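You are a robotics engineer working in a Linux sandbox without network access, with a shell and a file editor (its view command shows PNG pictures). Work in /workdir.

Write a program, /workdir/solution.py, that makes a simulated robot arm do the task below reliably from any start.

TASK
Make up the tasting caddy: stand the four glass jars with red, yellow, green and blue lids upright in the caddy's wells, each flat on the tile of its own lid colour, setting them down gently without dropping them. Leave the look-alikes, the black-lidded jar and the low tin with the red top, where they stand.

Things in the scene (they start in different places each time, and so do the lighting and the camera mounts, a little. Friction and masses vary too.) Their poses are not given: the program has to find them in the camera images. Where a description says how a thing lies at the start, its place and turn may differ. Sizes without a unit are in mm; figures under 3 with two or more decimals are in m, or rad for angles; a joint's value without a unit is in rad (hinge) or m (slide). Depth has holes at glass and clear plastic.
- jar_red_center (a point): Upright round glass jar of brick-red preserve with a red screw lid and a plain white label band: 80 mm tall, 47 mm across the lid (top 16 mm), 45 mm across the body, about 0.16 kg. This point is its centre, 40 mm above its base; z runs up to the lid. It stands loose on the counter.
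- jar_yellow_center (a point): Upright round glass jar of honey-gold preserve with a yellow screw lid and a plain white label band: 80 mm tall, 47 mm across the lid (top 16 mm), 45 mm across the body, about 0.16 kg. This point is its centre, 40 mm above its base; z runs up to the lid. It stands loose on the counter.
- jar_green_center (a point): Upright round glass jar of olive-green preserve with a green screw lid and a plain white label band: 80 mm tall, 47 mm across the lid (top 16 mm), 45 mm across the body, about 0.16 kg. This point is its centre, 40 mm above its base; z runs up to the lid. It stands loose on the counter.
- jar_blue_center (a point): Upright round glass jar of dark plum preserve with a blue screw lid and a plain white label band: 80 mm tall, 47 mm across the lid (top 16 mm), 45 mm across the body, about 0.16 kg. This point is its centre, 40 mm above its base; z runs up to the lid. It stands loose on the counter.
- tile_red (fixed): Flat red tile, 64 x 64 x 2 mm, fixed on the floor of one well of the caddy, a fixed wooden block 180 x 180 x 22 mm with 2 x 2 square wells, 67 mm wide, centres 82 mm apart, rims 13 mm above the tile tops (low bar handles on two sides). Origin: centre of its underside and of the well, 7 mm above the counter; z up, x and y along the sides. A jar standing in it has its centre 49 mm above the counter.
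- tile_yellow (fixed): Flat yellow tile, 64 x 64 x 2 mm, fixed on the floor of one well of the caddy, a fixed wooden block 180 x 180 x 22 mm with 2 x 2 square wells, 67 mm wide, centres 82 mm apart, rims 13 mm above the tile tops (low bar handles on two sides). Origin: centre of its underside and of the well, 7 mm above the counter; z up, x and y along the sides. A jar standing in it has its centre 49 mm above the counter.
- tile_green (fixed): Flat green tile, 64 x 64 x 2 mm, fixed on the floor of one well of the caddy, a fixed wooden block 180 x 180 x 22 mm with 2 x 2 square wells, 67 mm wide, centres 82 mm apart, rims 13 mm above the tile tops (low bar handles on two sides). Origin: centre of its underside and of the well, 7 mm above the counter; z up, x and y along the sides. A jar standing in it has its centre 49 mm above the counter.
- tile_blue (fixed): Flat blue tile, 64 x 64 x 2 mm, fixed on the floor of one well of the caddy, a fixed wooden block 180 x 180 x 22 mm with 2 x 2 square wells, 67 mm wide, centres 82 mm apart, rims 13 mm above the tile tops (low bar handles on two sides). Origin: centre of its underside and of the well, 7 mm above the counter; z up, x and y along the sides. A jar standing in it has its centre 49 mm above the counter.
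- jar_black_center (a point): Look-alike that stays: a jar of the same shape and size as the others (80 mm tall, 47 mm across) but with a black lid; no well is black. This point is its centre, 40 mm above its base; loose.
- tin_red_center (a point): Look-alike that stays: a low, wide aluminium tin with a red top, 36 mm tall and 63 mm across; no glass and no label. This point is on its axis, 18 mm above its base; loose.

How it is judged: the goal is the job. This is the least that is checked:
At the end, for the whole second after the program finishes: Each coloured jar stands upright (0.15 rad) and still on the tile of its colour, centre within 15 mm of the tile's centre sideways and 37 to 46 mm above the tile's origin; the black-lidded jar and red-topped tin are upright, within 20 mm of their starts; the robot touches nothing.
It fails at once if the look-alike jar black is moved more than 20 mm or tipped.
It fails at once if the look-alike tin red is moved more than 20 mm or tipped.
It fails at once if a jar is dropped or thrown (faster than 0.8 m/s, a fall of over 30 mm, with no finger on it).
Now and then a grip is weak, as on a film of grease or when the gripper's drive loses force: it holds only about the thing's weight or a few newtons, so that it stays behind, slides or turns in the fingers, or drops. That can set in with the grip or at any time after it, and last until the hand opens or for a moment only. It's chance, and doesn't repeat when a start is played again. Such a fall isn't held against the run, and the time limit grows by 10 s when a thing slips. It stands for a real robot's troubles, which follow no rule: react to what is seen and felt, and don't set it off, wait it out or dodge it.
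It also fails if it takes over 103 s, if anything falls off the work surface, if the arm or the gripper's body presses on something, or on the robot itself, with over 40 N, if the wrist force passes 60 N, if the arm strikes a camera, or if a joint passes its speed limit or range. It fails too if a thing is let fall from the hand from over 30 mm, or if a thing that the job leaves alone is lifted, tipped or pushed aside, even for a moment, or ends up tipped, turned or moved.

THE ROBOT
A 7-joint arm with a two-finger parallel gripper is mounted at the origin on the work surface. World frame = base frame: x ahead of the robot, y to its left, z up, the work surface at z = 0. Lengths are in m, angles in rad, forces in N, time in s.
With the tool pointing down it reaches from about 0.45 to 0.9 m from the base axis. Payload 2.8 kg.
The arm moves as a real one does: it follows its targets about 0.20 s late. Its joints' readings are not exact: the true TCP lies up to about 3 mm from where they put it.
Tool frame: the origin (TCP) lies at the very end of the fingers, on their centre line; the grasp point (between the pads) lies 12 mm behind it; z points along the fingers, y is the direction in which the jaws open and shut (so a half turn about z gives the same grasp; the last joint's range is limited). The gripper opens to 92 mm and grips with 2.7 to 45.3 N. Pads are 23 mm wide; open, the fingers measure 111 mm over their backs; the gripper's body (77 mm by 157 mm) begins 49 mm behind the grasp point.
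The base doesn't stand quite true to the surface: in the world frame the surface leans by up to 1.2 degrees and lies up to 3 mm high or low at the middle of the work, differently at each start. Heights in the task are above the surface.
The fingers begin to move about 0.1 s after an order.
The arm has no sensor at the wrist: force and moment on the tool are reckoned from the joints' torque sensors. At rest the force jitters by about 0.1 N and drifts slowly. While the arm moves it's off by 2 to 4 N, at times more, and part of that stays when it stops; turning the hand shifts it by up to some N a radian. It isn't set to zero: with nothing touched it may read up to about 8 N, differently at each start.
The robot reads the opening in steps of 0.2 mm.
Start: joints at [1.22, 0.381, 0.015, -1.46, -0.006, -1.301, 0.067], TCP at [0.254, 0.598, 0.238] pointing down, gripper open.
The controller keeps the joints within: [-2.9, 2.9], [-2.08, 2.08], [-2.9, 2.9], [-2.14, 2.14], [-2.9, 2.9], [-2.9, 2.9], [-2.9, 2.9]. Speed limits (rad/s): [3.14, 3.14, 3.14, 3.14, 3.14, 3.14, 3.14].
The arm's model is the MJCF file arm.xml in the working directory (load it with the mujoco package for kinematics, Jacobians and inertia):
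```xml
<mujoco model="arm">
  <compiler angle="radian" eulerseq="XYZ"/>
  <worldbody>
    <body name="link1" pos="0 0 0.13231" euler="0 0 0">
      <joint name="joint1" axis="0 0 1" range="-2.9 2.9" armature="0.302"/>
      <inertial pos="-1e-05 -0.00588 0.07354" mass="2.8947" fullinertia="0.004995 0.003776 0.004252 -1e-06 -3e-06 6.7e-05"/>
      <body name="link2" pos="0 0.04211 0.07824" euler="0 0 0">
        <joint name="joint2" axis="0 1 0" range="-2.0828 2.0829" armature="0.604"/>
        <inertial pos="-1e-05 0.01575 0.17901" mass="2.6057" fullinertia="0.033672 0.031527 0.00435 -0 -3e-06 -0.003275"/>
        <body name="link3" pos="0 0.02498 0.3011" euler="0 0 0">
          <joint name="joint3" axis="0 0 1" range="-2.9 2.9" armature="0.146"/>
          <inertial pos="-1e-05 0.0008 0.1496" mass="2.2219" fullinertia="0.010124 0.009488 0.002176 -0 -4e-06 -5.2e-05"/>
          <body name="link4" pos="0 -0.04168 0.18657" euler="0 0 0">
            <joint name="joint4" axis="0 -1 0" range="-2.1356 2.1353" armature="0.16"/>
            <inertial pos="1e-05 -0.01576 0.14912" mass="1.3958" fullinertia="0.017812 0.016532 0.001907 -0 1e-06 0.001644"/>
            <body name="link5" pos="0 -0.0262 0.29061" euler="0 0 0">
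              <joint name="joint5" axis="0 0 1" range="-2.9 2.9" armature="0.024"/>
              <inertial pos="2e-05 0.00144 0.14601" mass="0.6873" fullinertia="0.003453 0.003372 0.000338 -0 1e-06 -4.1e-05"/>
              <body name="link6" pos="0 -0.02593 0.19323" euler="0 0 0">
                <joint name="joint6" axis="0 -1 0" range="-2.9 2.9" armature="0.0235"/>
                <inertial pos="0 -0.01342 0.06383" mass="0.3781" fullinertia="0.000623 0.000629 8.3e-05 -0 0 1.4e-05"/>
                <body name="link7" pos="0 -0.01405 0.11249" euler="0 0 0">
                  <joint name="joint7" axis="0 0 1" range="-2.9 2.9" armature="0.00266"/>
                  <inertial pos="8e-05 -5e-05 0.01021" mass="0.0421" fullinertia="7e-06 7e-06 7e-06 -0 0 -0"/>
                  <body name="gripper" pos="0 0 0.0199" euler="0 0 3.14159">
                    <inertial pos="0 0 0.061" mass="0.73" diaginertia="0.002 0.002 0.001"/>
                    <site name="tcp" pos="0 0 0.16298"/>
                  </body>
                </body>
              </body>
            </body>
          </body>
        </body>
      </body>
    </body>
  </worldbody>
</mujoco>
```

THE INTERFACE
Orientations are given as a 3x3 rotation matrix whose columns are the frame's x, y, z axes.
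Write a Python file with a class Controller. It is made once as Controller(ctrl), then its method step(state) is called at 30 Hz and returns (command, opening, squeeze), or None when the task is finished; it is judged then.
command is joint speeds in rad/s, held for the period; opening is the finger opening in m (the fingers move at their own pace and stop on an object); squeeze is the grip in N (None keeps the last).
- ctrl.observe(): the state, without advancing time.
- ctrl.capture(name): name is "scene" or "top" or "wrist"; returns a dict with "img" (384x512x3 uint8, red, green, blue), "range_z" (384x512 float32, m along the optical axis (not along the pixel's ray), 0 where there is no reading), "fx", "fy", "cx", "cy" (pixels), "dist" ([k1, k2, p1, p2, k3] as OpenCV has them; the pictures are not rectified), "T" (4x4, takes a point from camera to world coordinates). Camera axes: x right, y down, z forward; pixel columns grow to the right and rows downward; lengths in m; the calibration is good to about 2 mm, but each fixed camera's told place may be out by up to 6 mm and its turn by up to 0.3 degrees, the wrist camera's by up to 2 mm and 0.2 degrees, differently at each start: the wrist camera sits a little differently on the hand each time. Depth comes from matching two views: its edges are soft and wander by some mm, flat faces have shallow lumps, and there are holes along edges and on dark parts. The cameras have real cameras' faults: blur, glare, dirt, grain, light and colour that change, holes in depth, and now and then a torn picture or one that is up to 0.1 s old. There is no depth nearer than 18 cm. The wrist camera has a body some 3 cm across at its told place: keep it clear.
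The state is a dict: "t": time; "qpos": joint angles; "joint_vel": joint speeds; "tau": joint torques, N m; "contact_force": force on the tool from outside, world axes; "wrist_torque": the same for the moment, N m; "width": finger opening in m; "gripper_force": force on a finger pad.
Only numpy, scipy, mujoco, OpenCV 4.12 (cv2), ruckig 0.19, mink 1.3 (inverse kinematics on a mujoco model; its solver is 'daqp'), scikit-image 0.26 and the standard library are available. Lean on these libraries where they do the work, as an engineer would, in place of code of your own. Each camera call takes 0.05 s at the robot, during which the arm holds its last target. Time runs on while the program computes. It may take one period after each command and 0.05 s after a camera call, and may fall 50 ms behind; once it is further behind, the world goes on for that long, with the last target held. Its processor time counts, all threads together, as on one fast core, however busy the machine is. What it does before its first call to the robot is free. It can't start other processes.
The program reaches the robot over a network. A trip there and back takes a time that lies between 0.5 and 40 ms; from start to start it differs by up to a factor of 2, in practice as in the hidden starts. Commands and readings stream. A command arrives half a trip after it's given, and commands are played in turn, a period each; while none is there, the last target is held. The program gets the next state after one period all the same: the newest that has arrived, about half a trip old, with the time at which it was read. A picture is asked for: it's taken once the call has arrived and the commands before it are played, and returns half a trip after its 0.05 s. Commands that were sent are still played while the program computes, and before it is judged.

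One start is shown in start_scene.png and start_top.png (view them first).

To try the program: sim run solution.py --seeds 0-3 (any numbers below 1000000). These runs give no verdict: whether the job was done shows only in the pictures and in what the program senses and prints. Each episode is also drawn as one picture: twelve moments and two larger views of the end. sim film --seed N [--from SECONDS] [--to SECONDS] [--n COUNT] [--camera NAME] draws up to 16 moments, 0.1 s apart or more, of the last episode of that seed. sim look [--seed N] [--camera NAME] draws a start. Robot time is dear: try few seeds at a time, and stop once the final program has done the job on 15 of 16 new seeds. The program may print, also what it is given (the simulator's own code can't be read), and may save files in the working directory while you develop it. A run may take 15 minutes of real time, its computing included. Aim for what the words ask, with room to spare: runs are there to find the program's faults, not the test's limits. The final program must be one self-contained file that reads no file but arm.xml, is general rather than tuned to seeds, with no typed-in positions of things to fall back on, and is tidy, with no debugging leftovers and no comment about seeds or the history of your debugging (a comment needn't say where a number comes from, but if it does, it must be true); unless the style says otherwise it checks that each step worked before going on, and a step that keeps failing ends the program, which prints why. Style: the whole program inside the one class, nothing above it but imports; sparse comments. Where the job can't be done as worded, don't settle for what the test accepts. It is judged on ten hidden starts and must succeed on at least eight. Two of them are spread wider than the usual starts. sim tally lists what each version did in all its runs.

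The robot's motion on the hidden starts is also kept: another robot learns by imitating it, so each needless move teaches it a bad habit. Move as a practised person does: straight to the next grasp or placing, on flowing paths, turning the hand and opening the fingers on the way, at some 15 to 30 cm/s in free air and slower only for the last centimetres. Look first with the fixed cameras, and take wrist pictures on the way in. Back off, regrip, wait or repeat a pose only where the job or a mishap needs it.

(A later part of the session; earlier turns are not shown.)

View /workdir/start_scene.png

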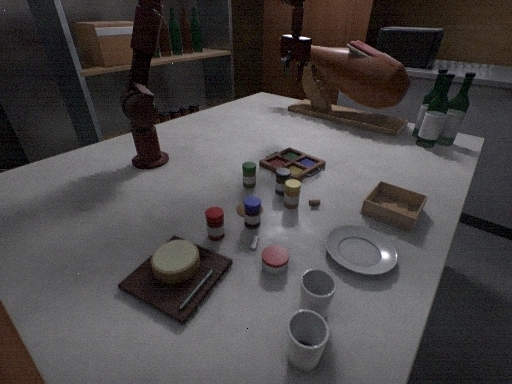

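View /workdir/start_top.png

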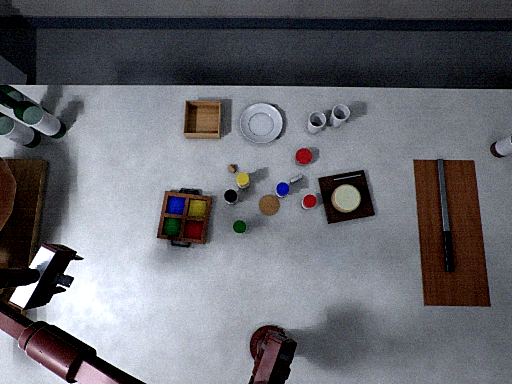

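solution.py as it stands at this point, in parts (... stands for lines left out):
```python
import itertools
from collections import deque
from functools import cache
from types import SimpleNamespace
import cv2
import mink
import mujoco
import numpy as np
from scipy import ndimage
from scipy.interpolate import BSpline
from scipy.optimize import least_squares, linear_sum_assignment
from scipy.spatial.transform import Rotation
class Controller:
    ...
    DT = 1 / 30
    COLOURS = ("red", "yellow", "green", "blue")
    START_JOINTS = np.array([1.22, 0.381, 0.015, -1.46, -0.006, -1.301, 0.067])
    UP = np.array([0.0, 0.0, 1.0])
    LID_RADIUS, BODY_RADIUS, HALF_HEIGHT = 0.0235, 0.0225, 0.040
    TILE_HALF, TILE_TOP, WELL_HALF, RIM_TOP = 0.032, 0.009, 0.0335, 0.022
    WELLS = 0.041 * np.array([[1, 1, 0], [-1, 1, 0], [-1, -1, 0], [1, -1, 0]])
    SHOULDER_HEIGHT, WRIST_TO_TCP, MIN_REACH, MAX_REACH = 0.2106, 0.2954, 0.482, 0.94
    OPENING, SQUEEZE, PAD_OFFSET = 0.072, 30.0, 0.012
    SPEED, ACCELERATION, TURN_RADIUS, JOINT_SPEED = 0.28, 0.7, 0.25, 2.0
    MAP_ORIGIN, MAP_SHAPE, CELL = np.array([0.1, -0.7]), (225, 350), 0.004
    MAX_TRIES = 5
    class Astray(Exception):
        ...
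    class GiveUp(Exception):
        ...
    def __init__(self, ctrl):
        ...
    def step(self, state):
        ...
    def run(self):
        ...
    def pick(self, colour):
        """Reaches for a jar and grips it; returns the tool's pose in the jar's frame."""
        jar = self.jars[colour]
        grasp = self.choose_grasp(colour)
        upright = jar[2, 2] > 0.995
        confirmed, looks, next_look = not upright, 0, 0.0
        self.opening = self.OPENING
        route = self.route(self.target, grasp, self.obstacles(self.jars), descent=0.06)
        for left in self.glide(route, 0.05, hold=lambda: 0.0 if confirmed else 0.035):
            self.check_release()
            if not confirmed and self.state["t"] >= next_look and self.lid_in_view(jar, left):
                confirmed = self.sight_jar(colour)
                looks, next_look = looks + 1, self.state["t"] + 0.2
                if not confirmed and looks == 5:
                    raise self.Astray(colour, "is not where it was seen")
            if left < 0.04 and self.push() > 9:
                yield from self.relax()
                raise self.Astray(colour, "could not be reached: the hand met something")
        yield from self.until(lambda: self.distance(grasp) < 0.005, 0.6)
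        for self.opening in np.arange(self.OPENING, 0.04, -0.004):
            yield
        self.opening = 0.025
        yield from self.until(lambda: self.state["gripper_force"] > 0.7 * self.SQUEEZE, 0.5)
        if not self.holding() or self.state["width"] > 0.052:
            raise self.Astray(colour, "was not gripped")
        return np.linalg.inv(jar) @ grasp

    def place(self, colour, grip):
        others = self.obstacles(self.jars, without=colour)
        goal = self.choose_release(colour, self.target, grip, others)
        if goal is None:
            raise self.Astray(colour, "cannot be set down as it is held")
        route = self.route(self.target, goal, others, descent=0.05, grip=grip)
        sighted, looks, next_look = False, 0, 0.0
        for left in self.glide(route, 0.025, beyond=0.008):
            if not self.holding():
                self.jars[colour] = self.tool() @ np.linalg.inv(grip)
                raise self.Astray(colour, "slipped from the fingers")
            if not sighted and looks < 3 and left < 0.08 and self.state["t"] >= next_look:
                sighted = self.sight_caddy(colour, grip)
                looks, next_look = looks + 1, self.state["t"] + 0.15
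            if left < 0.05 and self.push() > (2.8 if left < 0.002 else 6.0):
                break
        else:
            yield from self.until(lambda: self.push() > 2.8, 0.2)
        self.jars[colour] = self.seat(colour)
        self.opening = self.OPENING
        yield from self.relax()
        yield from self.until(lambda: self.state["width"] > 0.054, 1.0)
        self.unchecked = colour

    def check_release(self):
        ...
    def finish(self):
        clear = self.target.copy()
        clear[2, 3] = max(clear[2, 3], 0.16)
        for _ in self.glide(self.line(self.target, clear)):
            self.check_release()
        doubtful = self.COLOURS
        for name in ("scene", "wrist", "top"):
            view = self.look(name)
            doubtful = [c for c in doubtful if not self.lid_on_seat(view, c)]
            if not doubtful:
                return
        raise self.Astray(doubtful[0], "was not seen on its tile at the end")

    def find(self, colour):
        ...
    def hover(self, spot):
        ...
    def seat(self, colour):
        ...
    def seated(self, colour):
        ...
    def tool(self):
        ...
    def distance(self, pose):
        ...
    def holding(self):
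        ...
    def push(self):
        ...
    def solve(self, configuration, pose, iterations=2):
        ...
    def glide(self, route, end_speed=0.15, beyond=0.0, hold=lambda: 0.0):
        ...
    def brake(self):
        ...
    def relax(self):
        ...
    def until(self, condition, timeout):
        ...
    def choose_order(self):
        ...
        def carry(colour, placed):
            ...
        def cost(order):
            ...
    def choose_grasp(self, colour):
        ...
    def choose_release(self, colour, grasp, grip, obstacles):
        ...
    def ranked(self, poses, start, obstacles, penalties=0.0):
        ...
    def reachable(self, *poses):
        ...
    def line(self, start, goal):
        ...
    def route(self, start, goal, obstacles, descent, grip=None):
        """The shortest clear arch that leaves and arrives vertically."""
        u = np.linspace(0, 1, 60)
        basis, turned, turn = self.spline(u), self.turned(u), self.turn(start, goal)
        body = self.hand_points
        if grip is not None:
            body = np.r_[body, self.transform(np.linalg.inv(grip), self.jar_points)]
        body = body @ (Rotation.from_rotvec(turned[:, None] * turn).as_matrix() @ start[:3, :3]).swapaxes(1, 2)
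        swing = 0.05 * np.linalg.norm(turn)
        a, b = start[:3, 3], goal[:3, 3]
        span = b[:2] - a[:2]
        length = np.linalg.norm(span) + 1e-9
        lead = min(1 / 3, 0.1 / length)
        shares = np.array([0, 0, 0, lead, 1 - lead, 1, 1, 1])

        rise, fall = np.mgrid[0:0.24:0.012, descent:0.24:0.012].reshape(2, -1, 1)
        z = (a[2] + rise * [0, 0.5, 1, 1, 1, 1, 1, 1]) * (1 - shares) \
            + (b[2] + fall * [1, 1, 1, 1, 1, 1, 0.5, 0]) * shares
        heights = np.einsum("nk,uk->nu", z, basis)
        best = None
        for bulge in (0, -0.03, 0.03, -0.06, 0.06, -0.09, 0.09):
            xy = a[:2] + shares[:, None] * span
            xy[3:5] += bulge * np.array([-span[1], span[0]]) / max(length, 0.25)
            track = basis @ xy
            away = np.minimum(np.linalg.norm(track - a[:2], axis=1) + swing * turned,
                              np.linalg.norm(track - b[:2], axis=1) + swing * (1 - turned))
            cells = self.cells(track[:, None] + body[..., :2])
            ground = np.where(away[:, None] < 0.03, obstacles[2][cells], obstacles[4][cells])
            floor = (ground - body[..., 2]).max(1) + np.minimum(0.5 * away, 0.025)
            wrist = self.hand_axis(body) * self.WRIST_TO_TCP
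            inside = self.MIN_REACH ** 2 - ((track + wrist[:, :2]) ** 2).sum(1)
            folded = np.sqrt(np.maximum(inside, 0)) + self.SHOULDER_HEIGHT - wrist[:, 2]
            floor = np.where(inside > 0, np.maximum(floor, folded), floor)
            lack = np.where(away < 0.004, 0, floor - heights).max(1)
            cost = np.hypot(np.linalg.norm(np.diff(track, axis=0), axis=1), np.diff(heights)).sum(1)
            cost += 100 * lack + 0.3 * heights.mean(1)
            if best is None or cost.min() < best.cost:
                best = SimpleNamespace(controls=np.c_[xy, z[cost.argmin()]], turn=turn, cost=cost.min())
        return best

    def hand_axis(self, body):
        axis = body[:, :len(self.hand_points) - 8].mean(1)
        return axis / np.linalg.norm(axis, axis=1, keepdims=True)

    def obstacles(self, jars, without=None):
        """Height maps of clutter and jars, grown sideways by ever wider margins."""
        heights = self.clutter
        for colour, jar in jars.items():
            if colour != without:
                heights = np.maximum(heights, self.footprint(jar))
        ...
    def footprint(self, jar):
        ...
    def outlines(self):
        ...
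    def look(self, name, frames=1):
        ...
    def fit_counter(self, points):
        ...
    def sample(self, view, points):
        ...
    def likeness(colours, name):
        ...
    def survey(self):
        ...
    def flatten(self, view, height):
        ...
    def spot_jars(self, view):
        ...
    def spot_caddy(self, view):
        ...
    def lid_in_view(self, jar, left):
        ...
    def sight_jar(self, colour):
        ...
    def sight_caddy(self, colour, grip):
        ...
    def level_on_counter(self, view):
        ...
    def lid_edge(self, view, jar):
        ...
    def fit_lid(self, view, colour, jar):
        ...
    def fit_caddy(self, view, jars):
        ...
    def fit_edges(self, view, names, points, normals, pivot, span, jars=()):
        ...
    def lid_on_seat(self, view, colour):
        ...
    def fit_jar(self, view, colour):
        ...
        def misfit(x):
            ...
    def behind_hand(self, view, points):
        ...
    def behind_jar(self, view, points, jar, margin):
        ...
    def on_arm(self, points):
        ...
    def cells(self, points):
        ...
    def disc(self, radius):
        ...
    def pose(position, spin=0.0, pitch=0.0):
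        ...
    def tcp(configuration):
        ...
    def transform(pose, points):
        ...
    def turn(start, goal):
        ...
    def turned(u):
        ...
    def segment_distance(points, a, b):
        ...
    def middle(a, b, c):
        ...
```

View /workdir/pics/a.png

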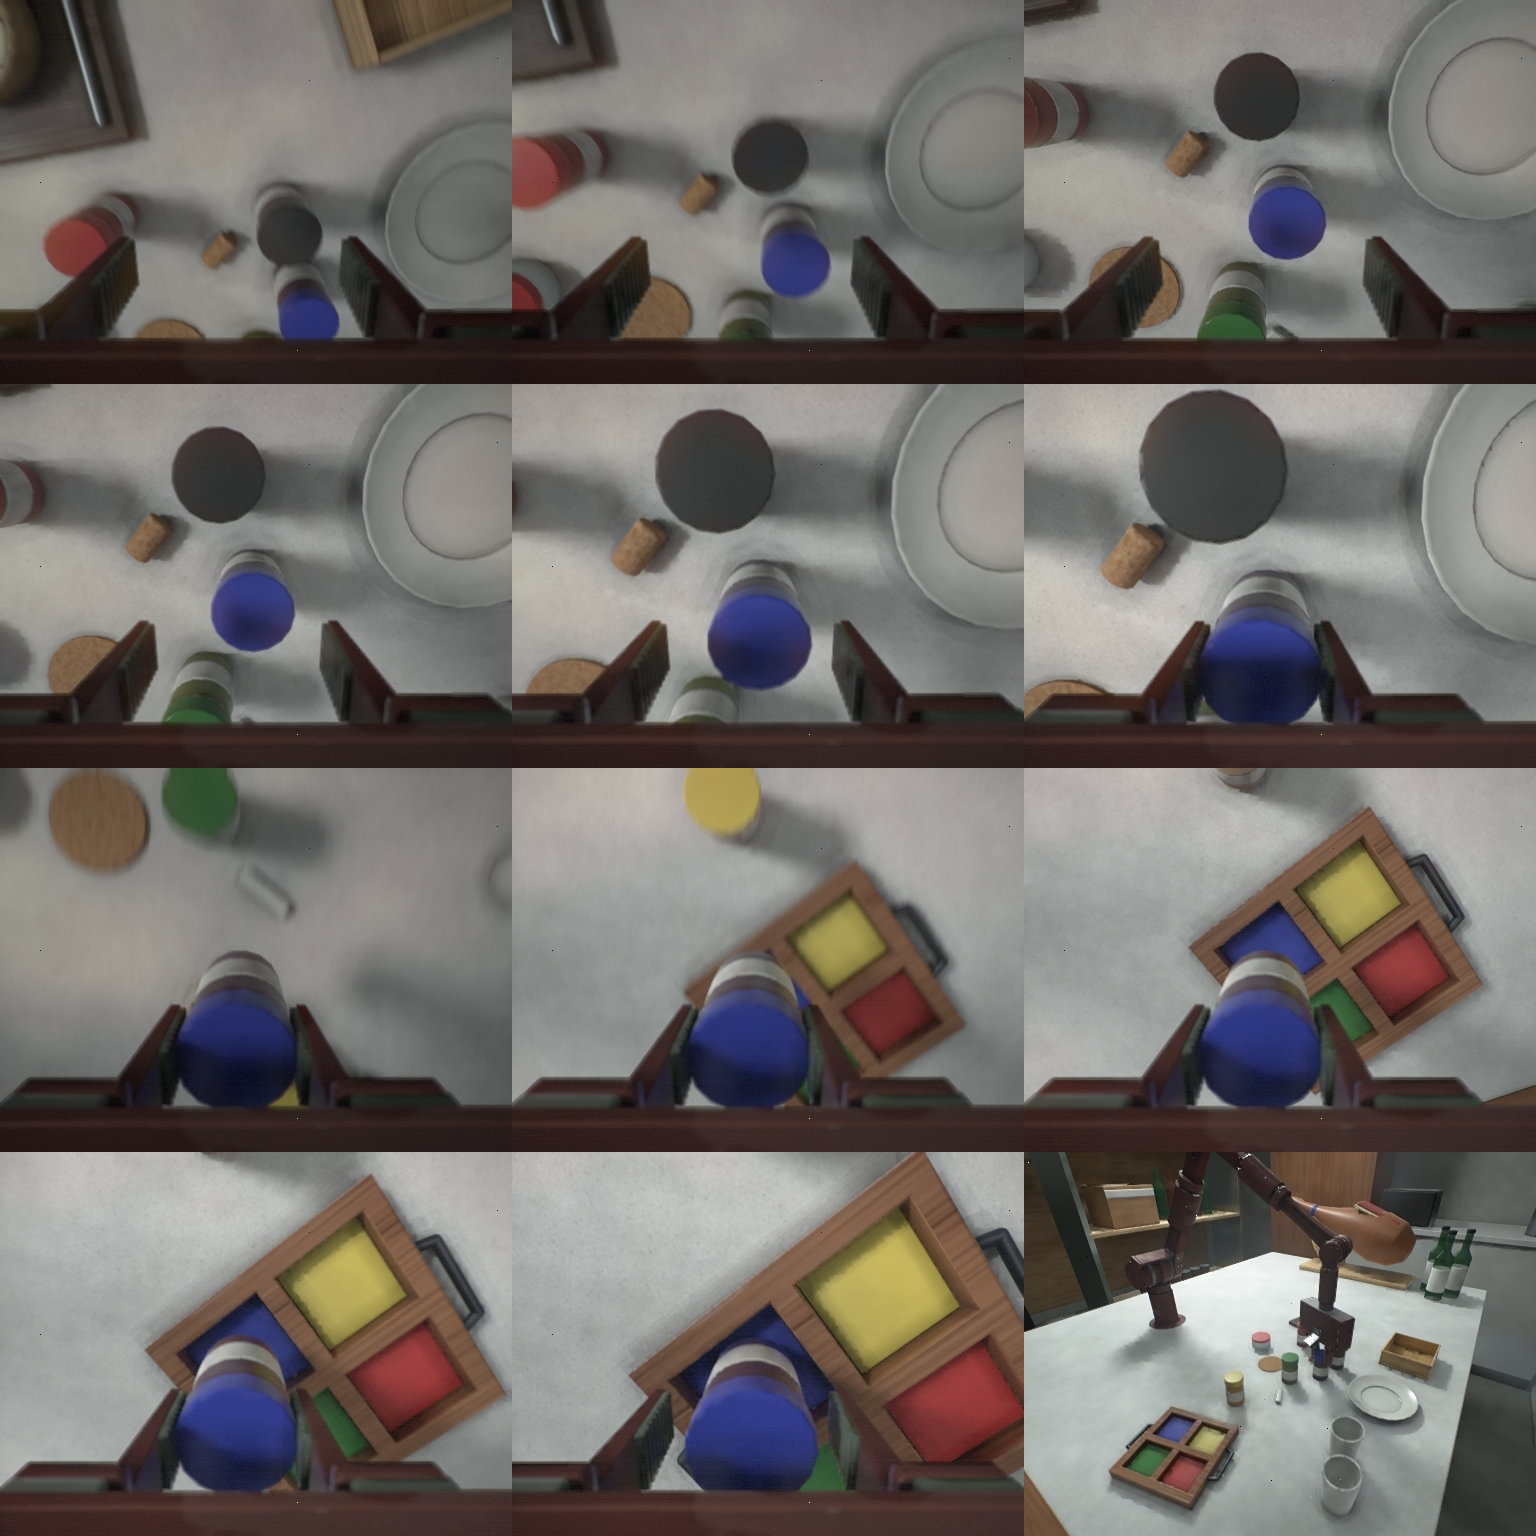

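```bash
cd /workdir; J=/tmp/bash_jobs.1000/86adb6e1683d; cat $J/stdout $J/stderr $J/rc; ps aux | grep -E 'off.py|rm ' | head; kill -- -$(cat $J/pid); ls -l . d
```

```text
agent     8360  0.0  0.0   4320  2640 ?        S    05:41   0:00 grep -E off.py|rm 
.:
total 812
-rw-r--r-- 1 agent agent   2398 Jan  1  1970 arm.xml
drwxr-xr-x 2 agent agent   4096 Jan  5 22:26 d
-rw-r--r-- 1 agent agent    553 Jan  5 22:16 grab.py
-rw-r--r-- 1 agent agent   1644 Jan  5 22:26 off.py
drwxr-xr-x 2 agent agent   4096 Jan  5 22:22 pics
-rw-r--r-- 1 agent agent    943 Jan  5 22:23 plot.py
-rw-r--r-- 1 agent agent   3139 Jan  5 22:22 probe.py
-rw-r--r-- 1 agent agent    292 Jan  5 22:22 rec.py
-rw-r--r-- 1 agent agent  42502 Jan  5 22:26 solution.py
-rw-r--r-- 1 agent agent 355472 Jan  1  1970 start_scene.png
-rw-r--r-- 1 agent agent 380966 Jan  1  1970 start_top.png
-rw-r--r-- 1 agent agent   1112 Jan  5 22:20 v.py
-rw-r--r-- 1 agent agent   1206 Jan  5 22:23 v2.py
-rw-r--r-- 1 agent agent    709 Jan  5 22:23 v3.py

d:
total 161628
-rw-r--r-- 1 agent agent 66348967 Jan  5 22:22 probe2.pkl
-rw-r--r-- 1 agent agent 12390886 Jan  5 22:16 s0.pkl
-rw-r--r-- 1 agent agent 12390886 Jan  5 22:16 s1.pkl
-rw-r--r-- 1 agent agent 12390886 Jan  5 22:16 s2.pkl
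-rw-r--r-- 1 agent agent 12390886 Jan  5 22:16 s3.pkl
-rw-r--r-- 1 agent agent 12390886 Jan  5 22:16 s4.pkl
-rw-r--r-- 1 agent agent 12390886 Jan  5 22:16 s5.pkl
-rw-r--r-- 1 agent agent 12390886 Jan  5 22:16 s6.pkl
-rw-r--r-- 1 agent agent 12390886 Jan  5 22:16 s7.pkl
cat: /tmp/bash_jobs.1000/86adb6e1683d/rc: No such file or directory
```

```bash
cd /workdir; sed -i '1i import faulthandler; faulthandler.dump_traceback_later(40,exit=True)' off.py; timeout 60 python3 -u off.py
```

```text
Timeout (0:00:40)!
Thread 0x00007fc1a80e9780 (most recent call first):
  <invalid frame>
```

```bash
cd /workdir; cat > ed.py <<'E'
def rep(*pairs,f='solution.py'):
    s=open(f).read()
    for a,b in zip(pairs[::2],pairs[1::2]):
        assert s.count(a)==1,(s.count(a),a); s=s.replace(a,b)
    open(f,'w').write(s)
E
python3 - <<'E'
from ed import rep
rep('''the hand met something")
''','''the hand met something")
            yield
''','''else 6.0):
                break
''','''else 6.0):
                break
            yield
''','''clear)):
            self.check_release()
''','''clear)):
            self.check_release()
            yield
''',
'''        body = body @ (Rotation.from_rotvec(turned[:, None] * turn).as_matrix() @ start[:3, :3]).swapaxes(1, 2)
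''','''        frames = Rotation.from_rotvec(turned[:, None] * turn).as_matrix() @ start[:3, :3]
        body, wrist = body @ frames.swapaxes(1, 2), -self.WRIST_TO_TCP * frames[:, :, 2]
''','''            wrist = self.hand_axis(body) * self.WRIST_TO_TCP
''','','''    def hand_axis(self, body):
        axis = body[:, :len(self.hand_points) - 8].mean(1)
        return axis / np.linalg.norm(axis, axis=1, keepdims=True)

''','')
E
timeout 60 python3 -u off.py
```

```text
0 [0.124 0.    0.015 0.013] ['yellow', 'red', 'blue', 'green'] [np.float64(0.537), np.float64(0.672), np.float64(0.683), np.float64(0.68)] [np.float64(0.693), np.float64(0.643), np.float64(0.632), np.float64(0.577)]
   scene {'red': [13.0, -29.0], 'yellow': [6.0, -24.0], 'green': [1.0, -16.0], 'blue': [-5.0, -12.0]}
1 [0.131 0.    0.015 0.014] ['red', 'green', 'yellow', 'blue'] [np.float64(0.546), np.float64(0.549), np.float64(0.588), np.float64(0.654)] [np.float64(0.699), np.float64(0.64), np.float64(0.647), np.float64(0.583)]
   scene {'red': [6.0, -8.0], 'yellow': [17.0, -19.0], 'green': [11.0, -15.0], 'blue': [10.0, -13.0]}
2 [0.133 0.    0.015 0.014] ['blue', 'green', 'red', 'yellow'] [np.float64(0.67), np.float64(0.52), np.float64(0.577), np.float64(0.672)] [np.float64(0.666), np.float64(0.611), np.float64(0.727), np.float64(0.677)]
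   scene {'red': [-9.0, 4.0], 'yellow': [-6.0, 1.0], 'green': [-9.0, 2.0], 'blue': [-9.0, 3.0]}
3 [0.131 0.    0.015 0.013] ['blue', 'yellow', 'green', 'red'] [np.float64(0.606), np.float64(0.522), np.float64(0.55), np.float64(0.662)] [np.float64(0.539), np.float64(0.48), np.float64(0.543), np.float64(0.596)]
   scene {'red': [-3.0, 11.0], 'yellow': [1.0, 2.0], 'green': [-1.0, 6.0], 'blue': [-2.0, 6.0]}
4 [0.131 0.    0.015 0.014] ['yellow', 'blue', 'green', 'red'] [np.float64(0.546), np.float64(0.424), np.float64(0.655), np.float64(0.421)] [np.float64(0.595), np.float64(0.66), np.float64(0.651), np.float64(0.711)]
   scene {'red': [-1.0, 3.0], 'yellow': [-1.0, 1.0], 'green': [1.0, 3.0], 'blue': [-2.0, 2.0]}
5 [0.118 0.    0.016 0.013] ['yellow', 'green', 'blue', 'red'] [np.float64(0.656), np.float64(0.493), np.float64(0.636), np.float64(0.427)] [np.float64(0.648), np.float64(0.678), np.float64(0.605), np.float64(0.571)]
   scene {'red': [15.0, -23.0], 'yellow': [7.0, -14.0], 'green': [7.0, -15.0], 'blue': [5.0, -6.0]}
6 [0.122 0.    0.021 0.014] ['blue', 'red', 'green', 'yellow'] [np.float64(0.586), np.float64(0.608), np.float64(0.656), np.float64(0.474)] [np.float64(0.705), np.float64(0.655), np.float64(0.59), np.float64(0.645)]
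   scene {'red': [-1.0, 11.0], 'yellow': [0.0, 4.0], 'green': [1.0, 7.0], 'blue': [-1.0, 4.0]}
7 [0.133 0.    0.016 0.014] ['blue', 'green', 'yellow', 'red'] [np.float64(0.673), np.float64(0.524), np.float64(0.687), np.float64(0.446)] [np.float64(0.486), np.float64(0.556), np.float64(0.536), np.float64(0.6)]
   scene {'red': [1.0, 4.0], 'yellow': [1.0, 2.0], 'green': [0.0, 1.0], 'blue': [3.0, 0.0]}
```

View /workdir/pics/a.png

```bash
cd /workdir; cat > off2.py <<'E'
import pickle,numpy as np
from solution import Controller
np.set_printoptions(precision=1,suppress=True,linewidth=160)
class Fake:
    def __init__(s,D): s.D=D; s.i=0
    def capture(s,n): s.i+=1; return s.D[n][s.i%3]
for i in range(8):
    D=pickle.load(open(f'd/s{i}.pkl','rb')); C=Controller(Fake(D)); C.step(D['st']); C.look('scene',3)
    w=C.look('wrist'); 
    print(i,[ (np.degrees(C.levels[n][2,:2]),np.round(-1e3*(C.levels[n]@[.58,0,0,1])[2],1)) for n in('top','scene')],'wrist',np.median(w.points[:,2]).round(4),np.degrees(C.fit_counter(w.points)[2,:2]))
D=pickle.load(open(f'd/s1.pkl','rb')); C=Controller(Fake(D)); C.step(D['st'])
L,P=pickle.load(open('d/probe2.pkl','rb'))
import time
for i,p in enumerate([p for p in P if p['name']=='wrist']):
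    C.ctrl.capture=lambda n:p; C.state=p['st0']; C.sensed.update(C.state['qpos']); t=time.process_time()
    v=C.look('wrist'); C.level_on_counter(v)
    if i<21: e=C.fit_lid(v,'blue',C.jars['blue'])
    elif i<44: e=C.fit_caddy(v,[v.tool@C.pose([0,0,.01])])
    else: e=C.fit_lid(v,'blue',C.seat('blue'))
    t=time.process_time()-t
    j=C.fit_jar(v,'blue') if i<16 else None
    print(i,C.shift*1e3,None if e is None else e*1e3,round(t,3),C.lid_in_view(C.jars['blue'],.09),None if j is None else ((j-C.jars['blue'])[:3,3]*1e3,j[2,2]))
E
timeout 100 python3 off2.py
```

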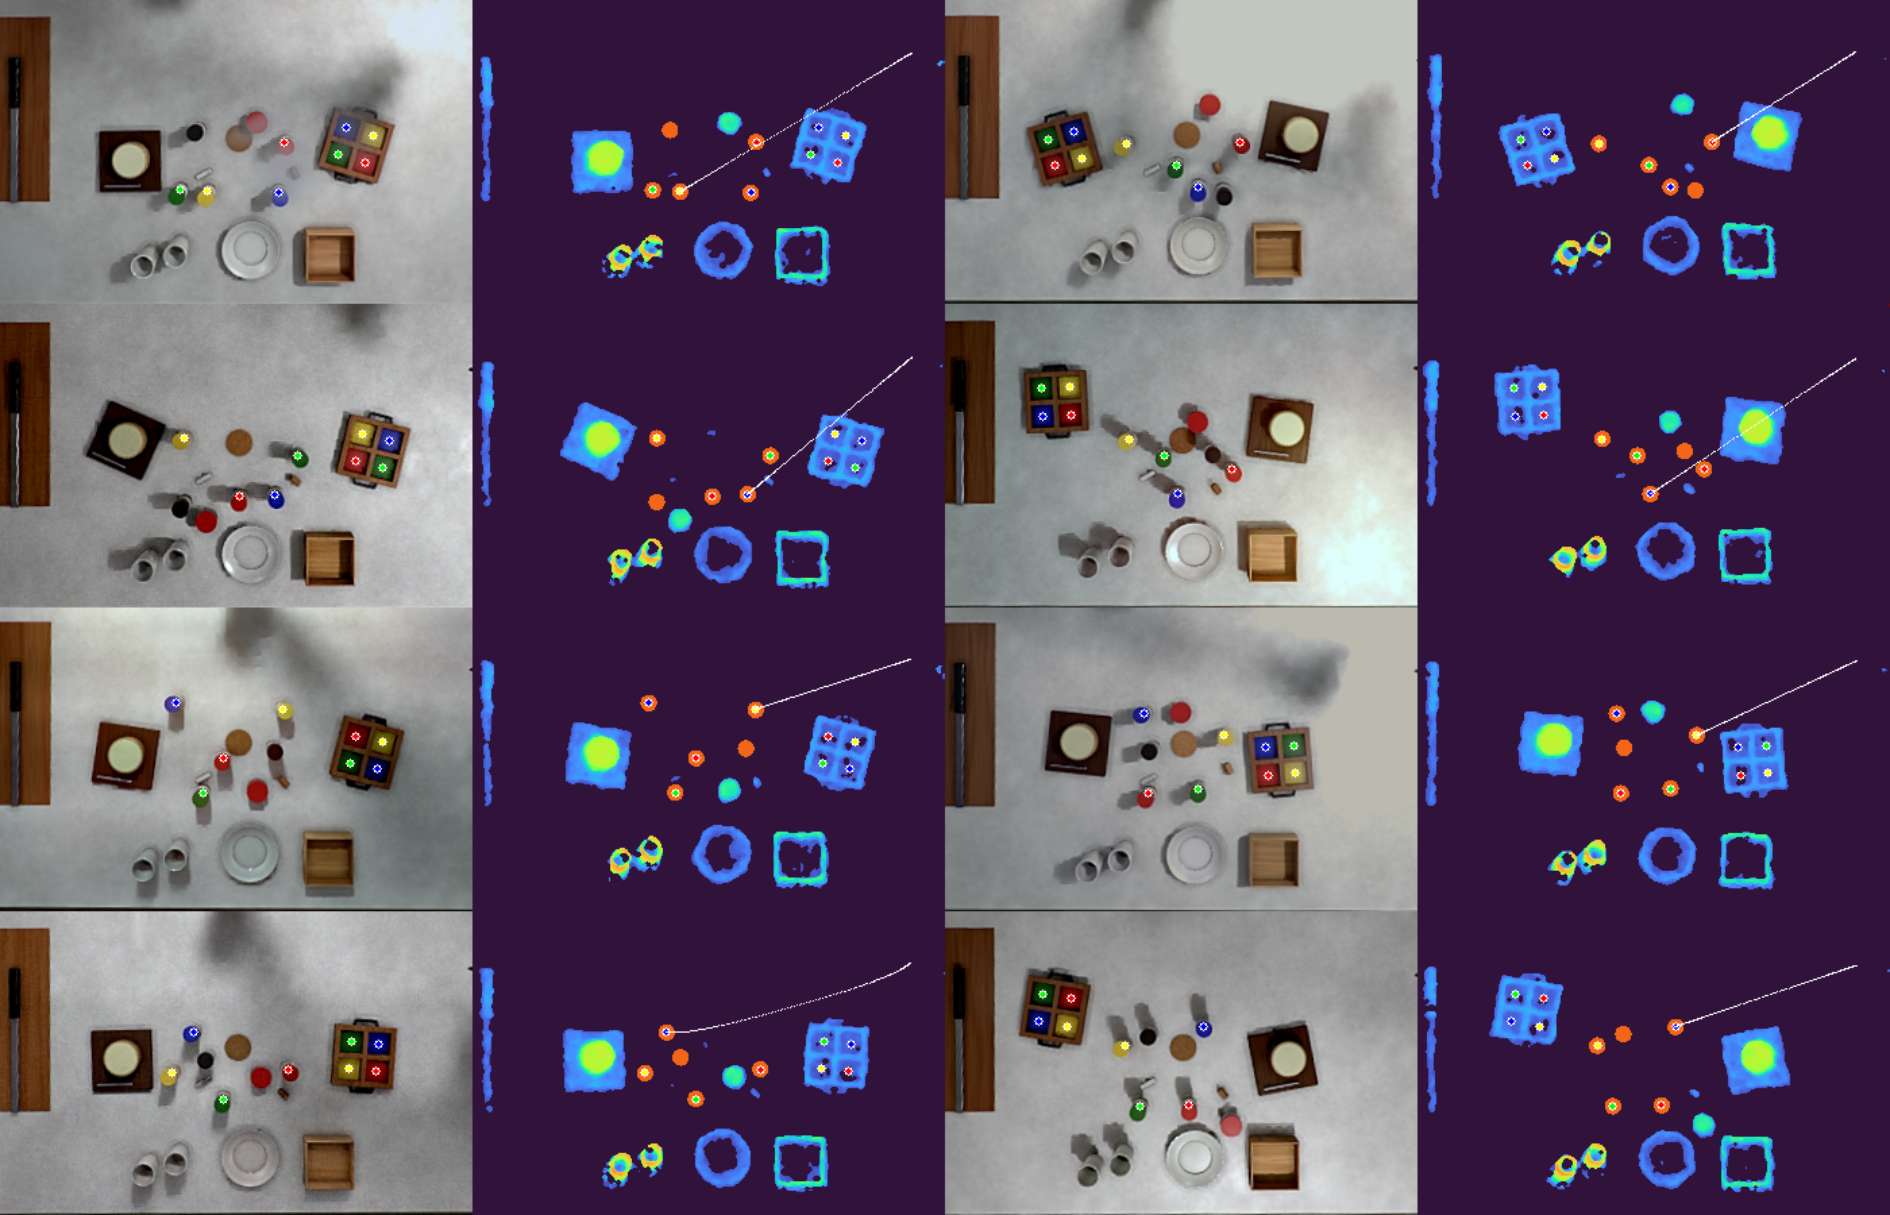

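```text
0 [(array([ 0.1, -0.7]), np.float64(0.2)), (array([ 0.3, -0.8]), np.float64(10.0))] wrist 0.0002 [ 0.  -0.1]
1 [(array([ 1.1, -0.2]), np.float64(2.9)), (array([ 0.9, -0.1]), np.float64(-0.7))] wrist -0.0084 [-0.2  0.1]
2 [(array([-0.4, -0.8]), np.float64(1.3)), (array([-0.2, -1.1]), np.float64(-1.3))] wrist -0.0026 [-0.  -0.1]
3 [(array([-1.1, -0.1]), np.float64(8.9)), (array([-1.2, -0.2]), np.float64(-4.3))] wrist -0.0085 [-0.  -0.4]
4 [(array([0.8, 0.2]), np.float64(2.8)), (array([0.9, 0.1]), np.float64(3.6))] wrist -0.0014 [-0.2 -0.1]
5 [(array([ 0.1, -1. ]), np.float64(-3.5)), (array([ 0.2, -0.9]), np.float64(-1.3))] wrist 0.0003 [-0.1 -0.2]
6 [(array([0.8, 0.1]), np.float64(7.7)), (array([ 0.7, -0.2]), np.float64(-1.5))] wrist -0.0029 [ 0.  -0.4]
7 [(array([-0.7, -0.9]), np.float64(2.1)), (array([-0.3, -1. ]), np.float64(2.3))] wrist 0.0014 [ 0.1 -0.1]
0 [ 0.   0.  -6.1] None 0.004 False None
1 [ 0.   0.  -6.1] None 0.003 False None
2 [ 0.   0.  -6.1] None 0.003 False None
3 [ 0.  0. -6.] None 0.003 False None
4 [ 0.   0.  -5.9] None 0.003 False None
5 [ 0.   0.  -5.8] [ 6.7 -6.8] 0.004 True (array([ 6.8, -6.2,  0.8]), np.float64(1.0))
6 [ 0.   0.  -5.7] [ 5.9 -8.1] 0.004 True (array([ 6. , -7.7,  0.7]), np.float64(1.0))
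7 [ 0.   0.  -5.6] [ 5.8 -7.9] 0.004 True (array([ 5.9, -7.6,  0.5]), np.float64(1.0))
8 [ 0.   0.  -5.6] [ 5.7 -8. ] 0.004 True (array([ 5.8, -7.6,  0.5]), np.float64(1.0))
9 [ 0.   0.  -5.6] [ 5.7 -8. ] 0.004 True (array([ 5.7, -7.8,  0.4]), np.float64(1.0))
10 [ 0.   0.  -5.6] [ 5.6 -8.4] 0.004 True (array([ 5.6, -8.2,  0.3]), np.float64(1.0))
11 [ 0.   0.  -5.6] [ 5.6 -8.3] 0.004 True (array([ 5.6, -8.2,  0.4]), np.float64(1.0))
12 [ 0.   0.  -5.6] [ 5.6 -8.3] 0.004 True (array([ 5.7, -8.1,  0.4]), np.float64(1.0))
13 [ 0.   0.  -5.6] [ 5.6 -8.3] 0.004 True (array([ 5.7, -8.2,  0.4]), np.float64(1.0))
14 [ 0.   0.  -5.6] [ 5.6 -8.3] 0.004 True (array([ 5.7, -8.1,  0.4]), np.float64(1.0))
15 [ 0.   0.  -5.6] [ 5.7 -8.4] 0.004 True (array([ 5.7, -8.2,  0.4]), np.float64(1.0))
16 [ 0.   0.  -5.6] [ 5.6 -8.5] 0.003 True None
17 [ 0.   0.  -5.6] [ 5.7 -8.4] 0.003 True None
18 [ 0.   0.  -5.6] [ 5.5 -8.3] 0.003 True None
19 [ 0.   0.  -5.5] [ 5.6 -8.2] 0.003 True None
20 [ 0.   0.  -5.4] [ 5.6 -8. ] 0.003 False None
21 [ 0.   0.  -5.3] None 0.004 False None
22 [ 0.   0.  -5.3] None 0.004 False None
23 [ 0.   0.  -5.5] None 0.004 False None
24 [ 0.   0.  -5.5] None 0.004 True None
25 [ 0.   0.  -5.5] None 0.004 True None
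26 [ 0.   0.  -5.5] None 0.004 True None
27 [ 0.   0.  -5.2] None 0.004 True None
28 [ 0.  0. -5.] None 0.004 True None
29 [ 0.   0.  -4.7] None 0.004 True None
30 [ 0.   0.  -4.5] None 0.004 True None
31 [ 0.   0.  -4.2] None 0.004 True None
32 [ 0.   0.  -4.3] None 0.004 True None
33 [ 0.   0.  -4.3] None 0.004 True None
34 [ 0.   0.  -4.2] [  6.  -13.3  12.6] 0.004 True None
35 [ 0.   0.  -4.2] [  5.3 -13.8  22.1] 0.004 True None
36 [ 0.   0.  -4.2] [  4.  -13.4   9.7] 0.004 True None
37 [ 0.   0.  -4.1] [  3.8 -13.2   7.6] 0.004 True None
38 [ 0.   0.  -4.1] [  3.6 -13.3   8.6] 0.004 True None
39 [ 0.   0.  -4.2] [  3.8 -13.2   7.1] 0.004 True None
40 [ 0.   0.  -4.3] [  3.6 -13.2   9.2] 0.004 True None
41 [ 0.   0.  -4.4] [  3.7 -13.3  11. ] 0.004 True None
42 [ 0.   0.  -4.5] [  3.5 -13.2   8.1] 0.004 True None
43 [ 0.   0.  -4.6] [  3.6 -13.1  13.2] 0.004 True None
44 [ 0.   0.  -4.6] [ 2.3 -6.1] 0.003 True None
```

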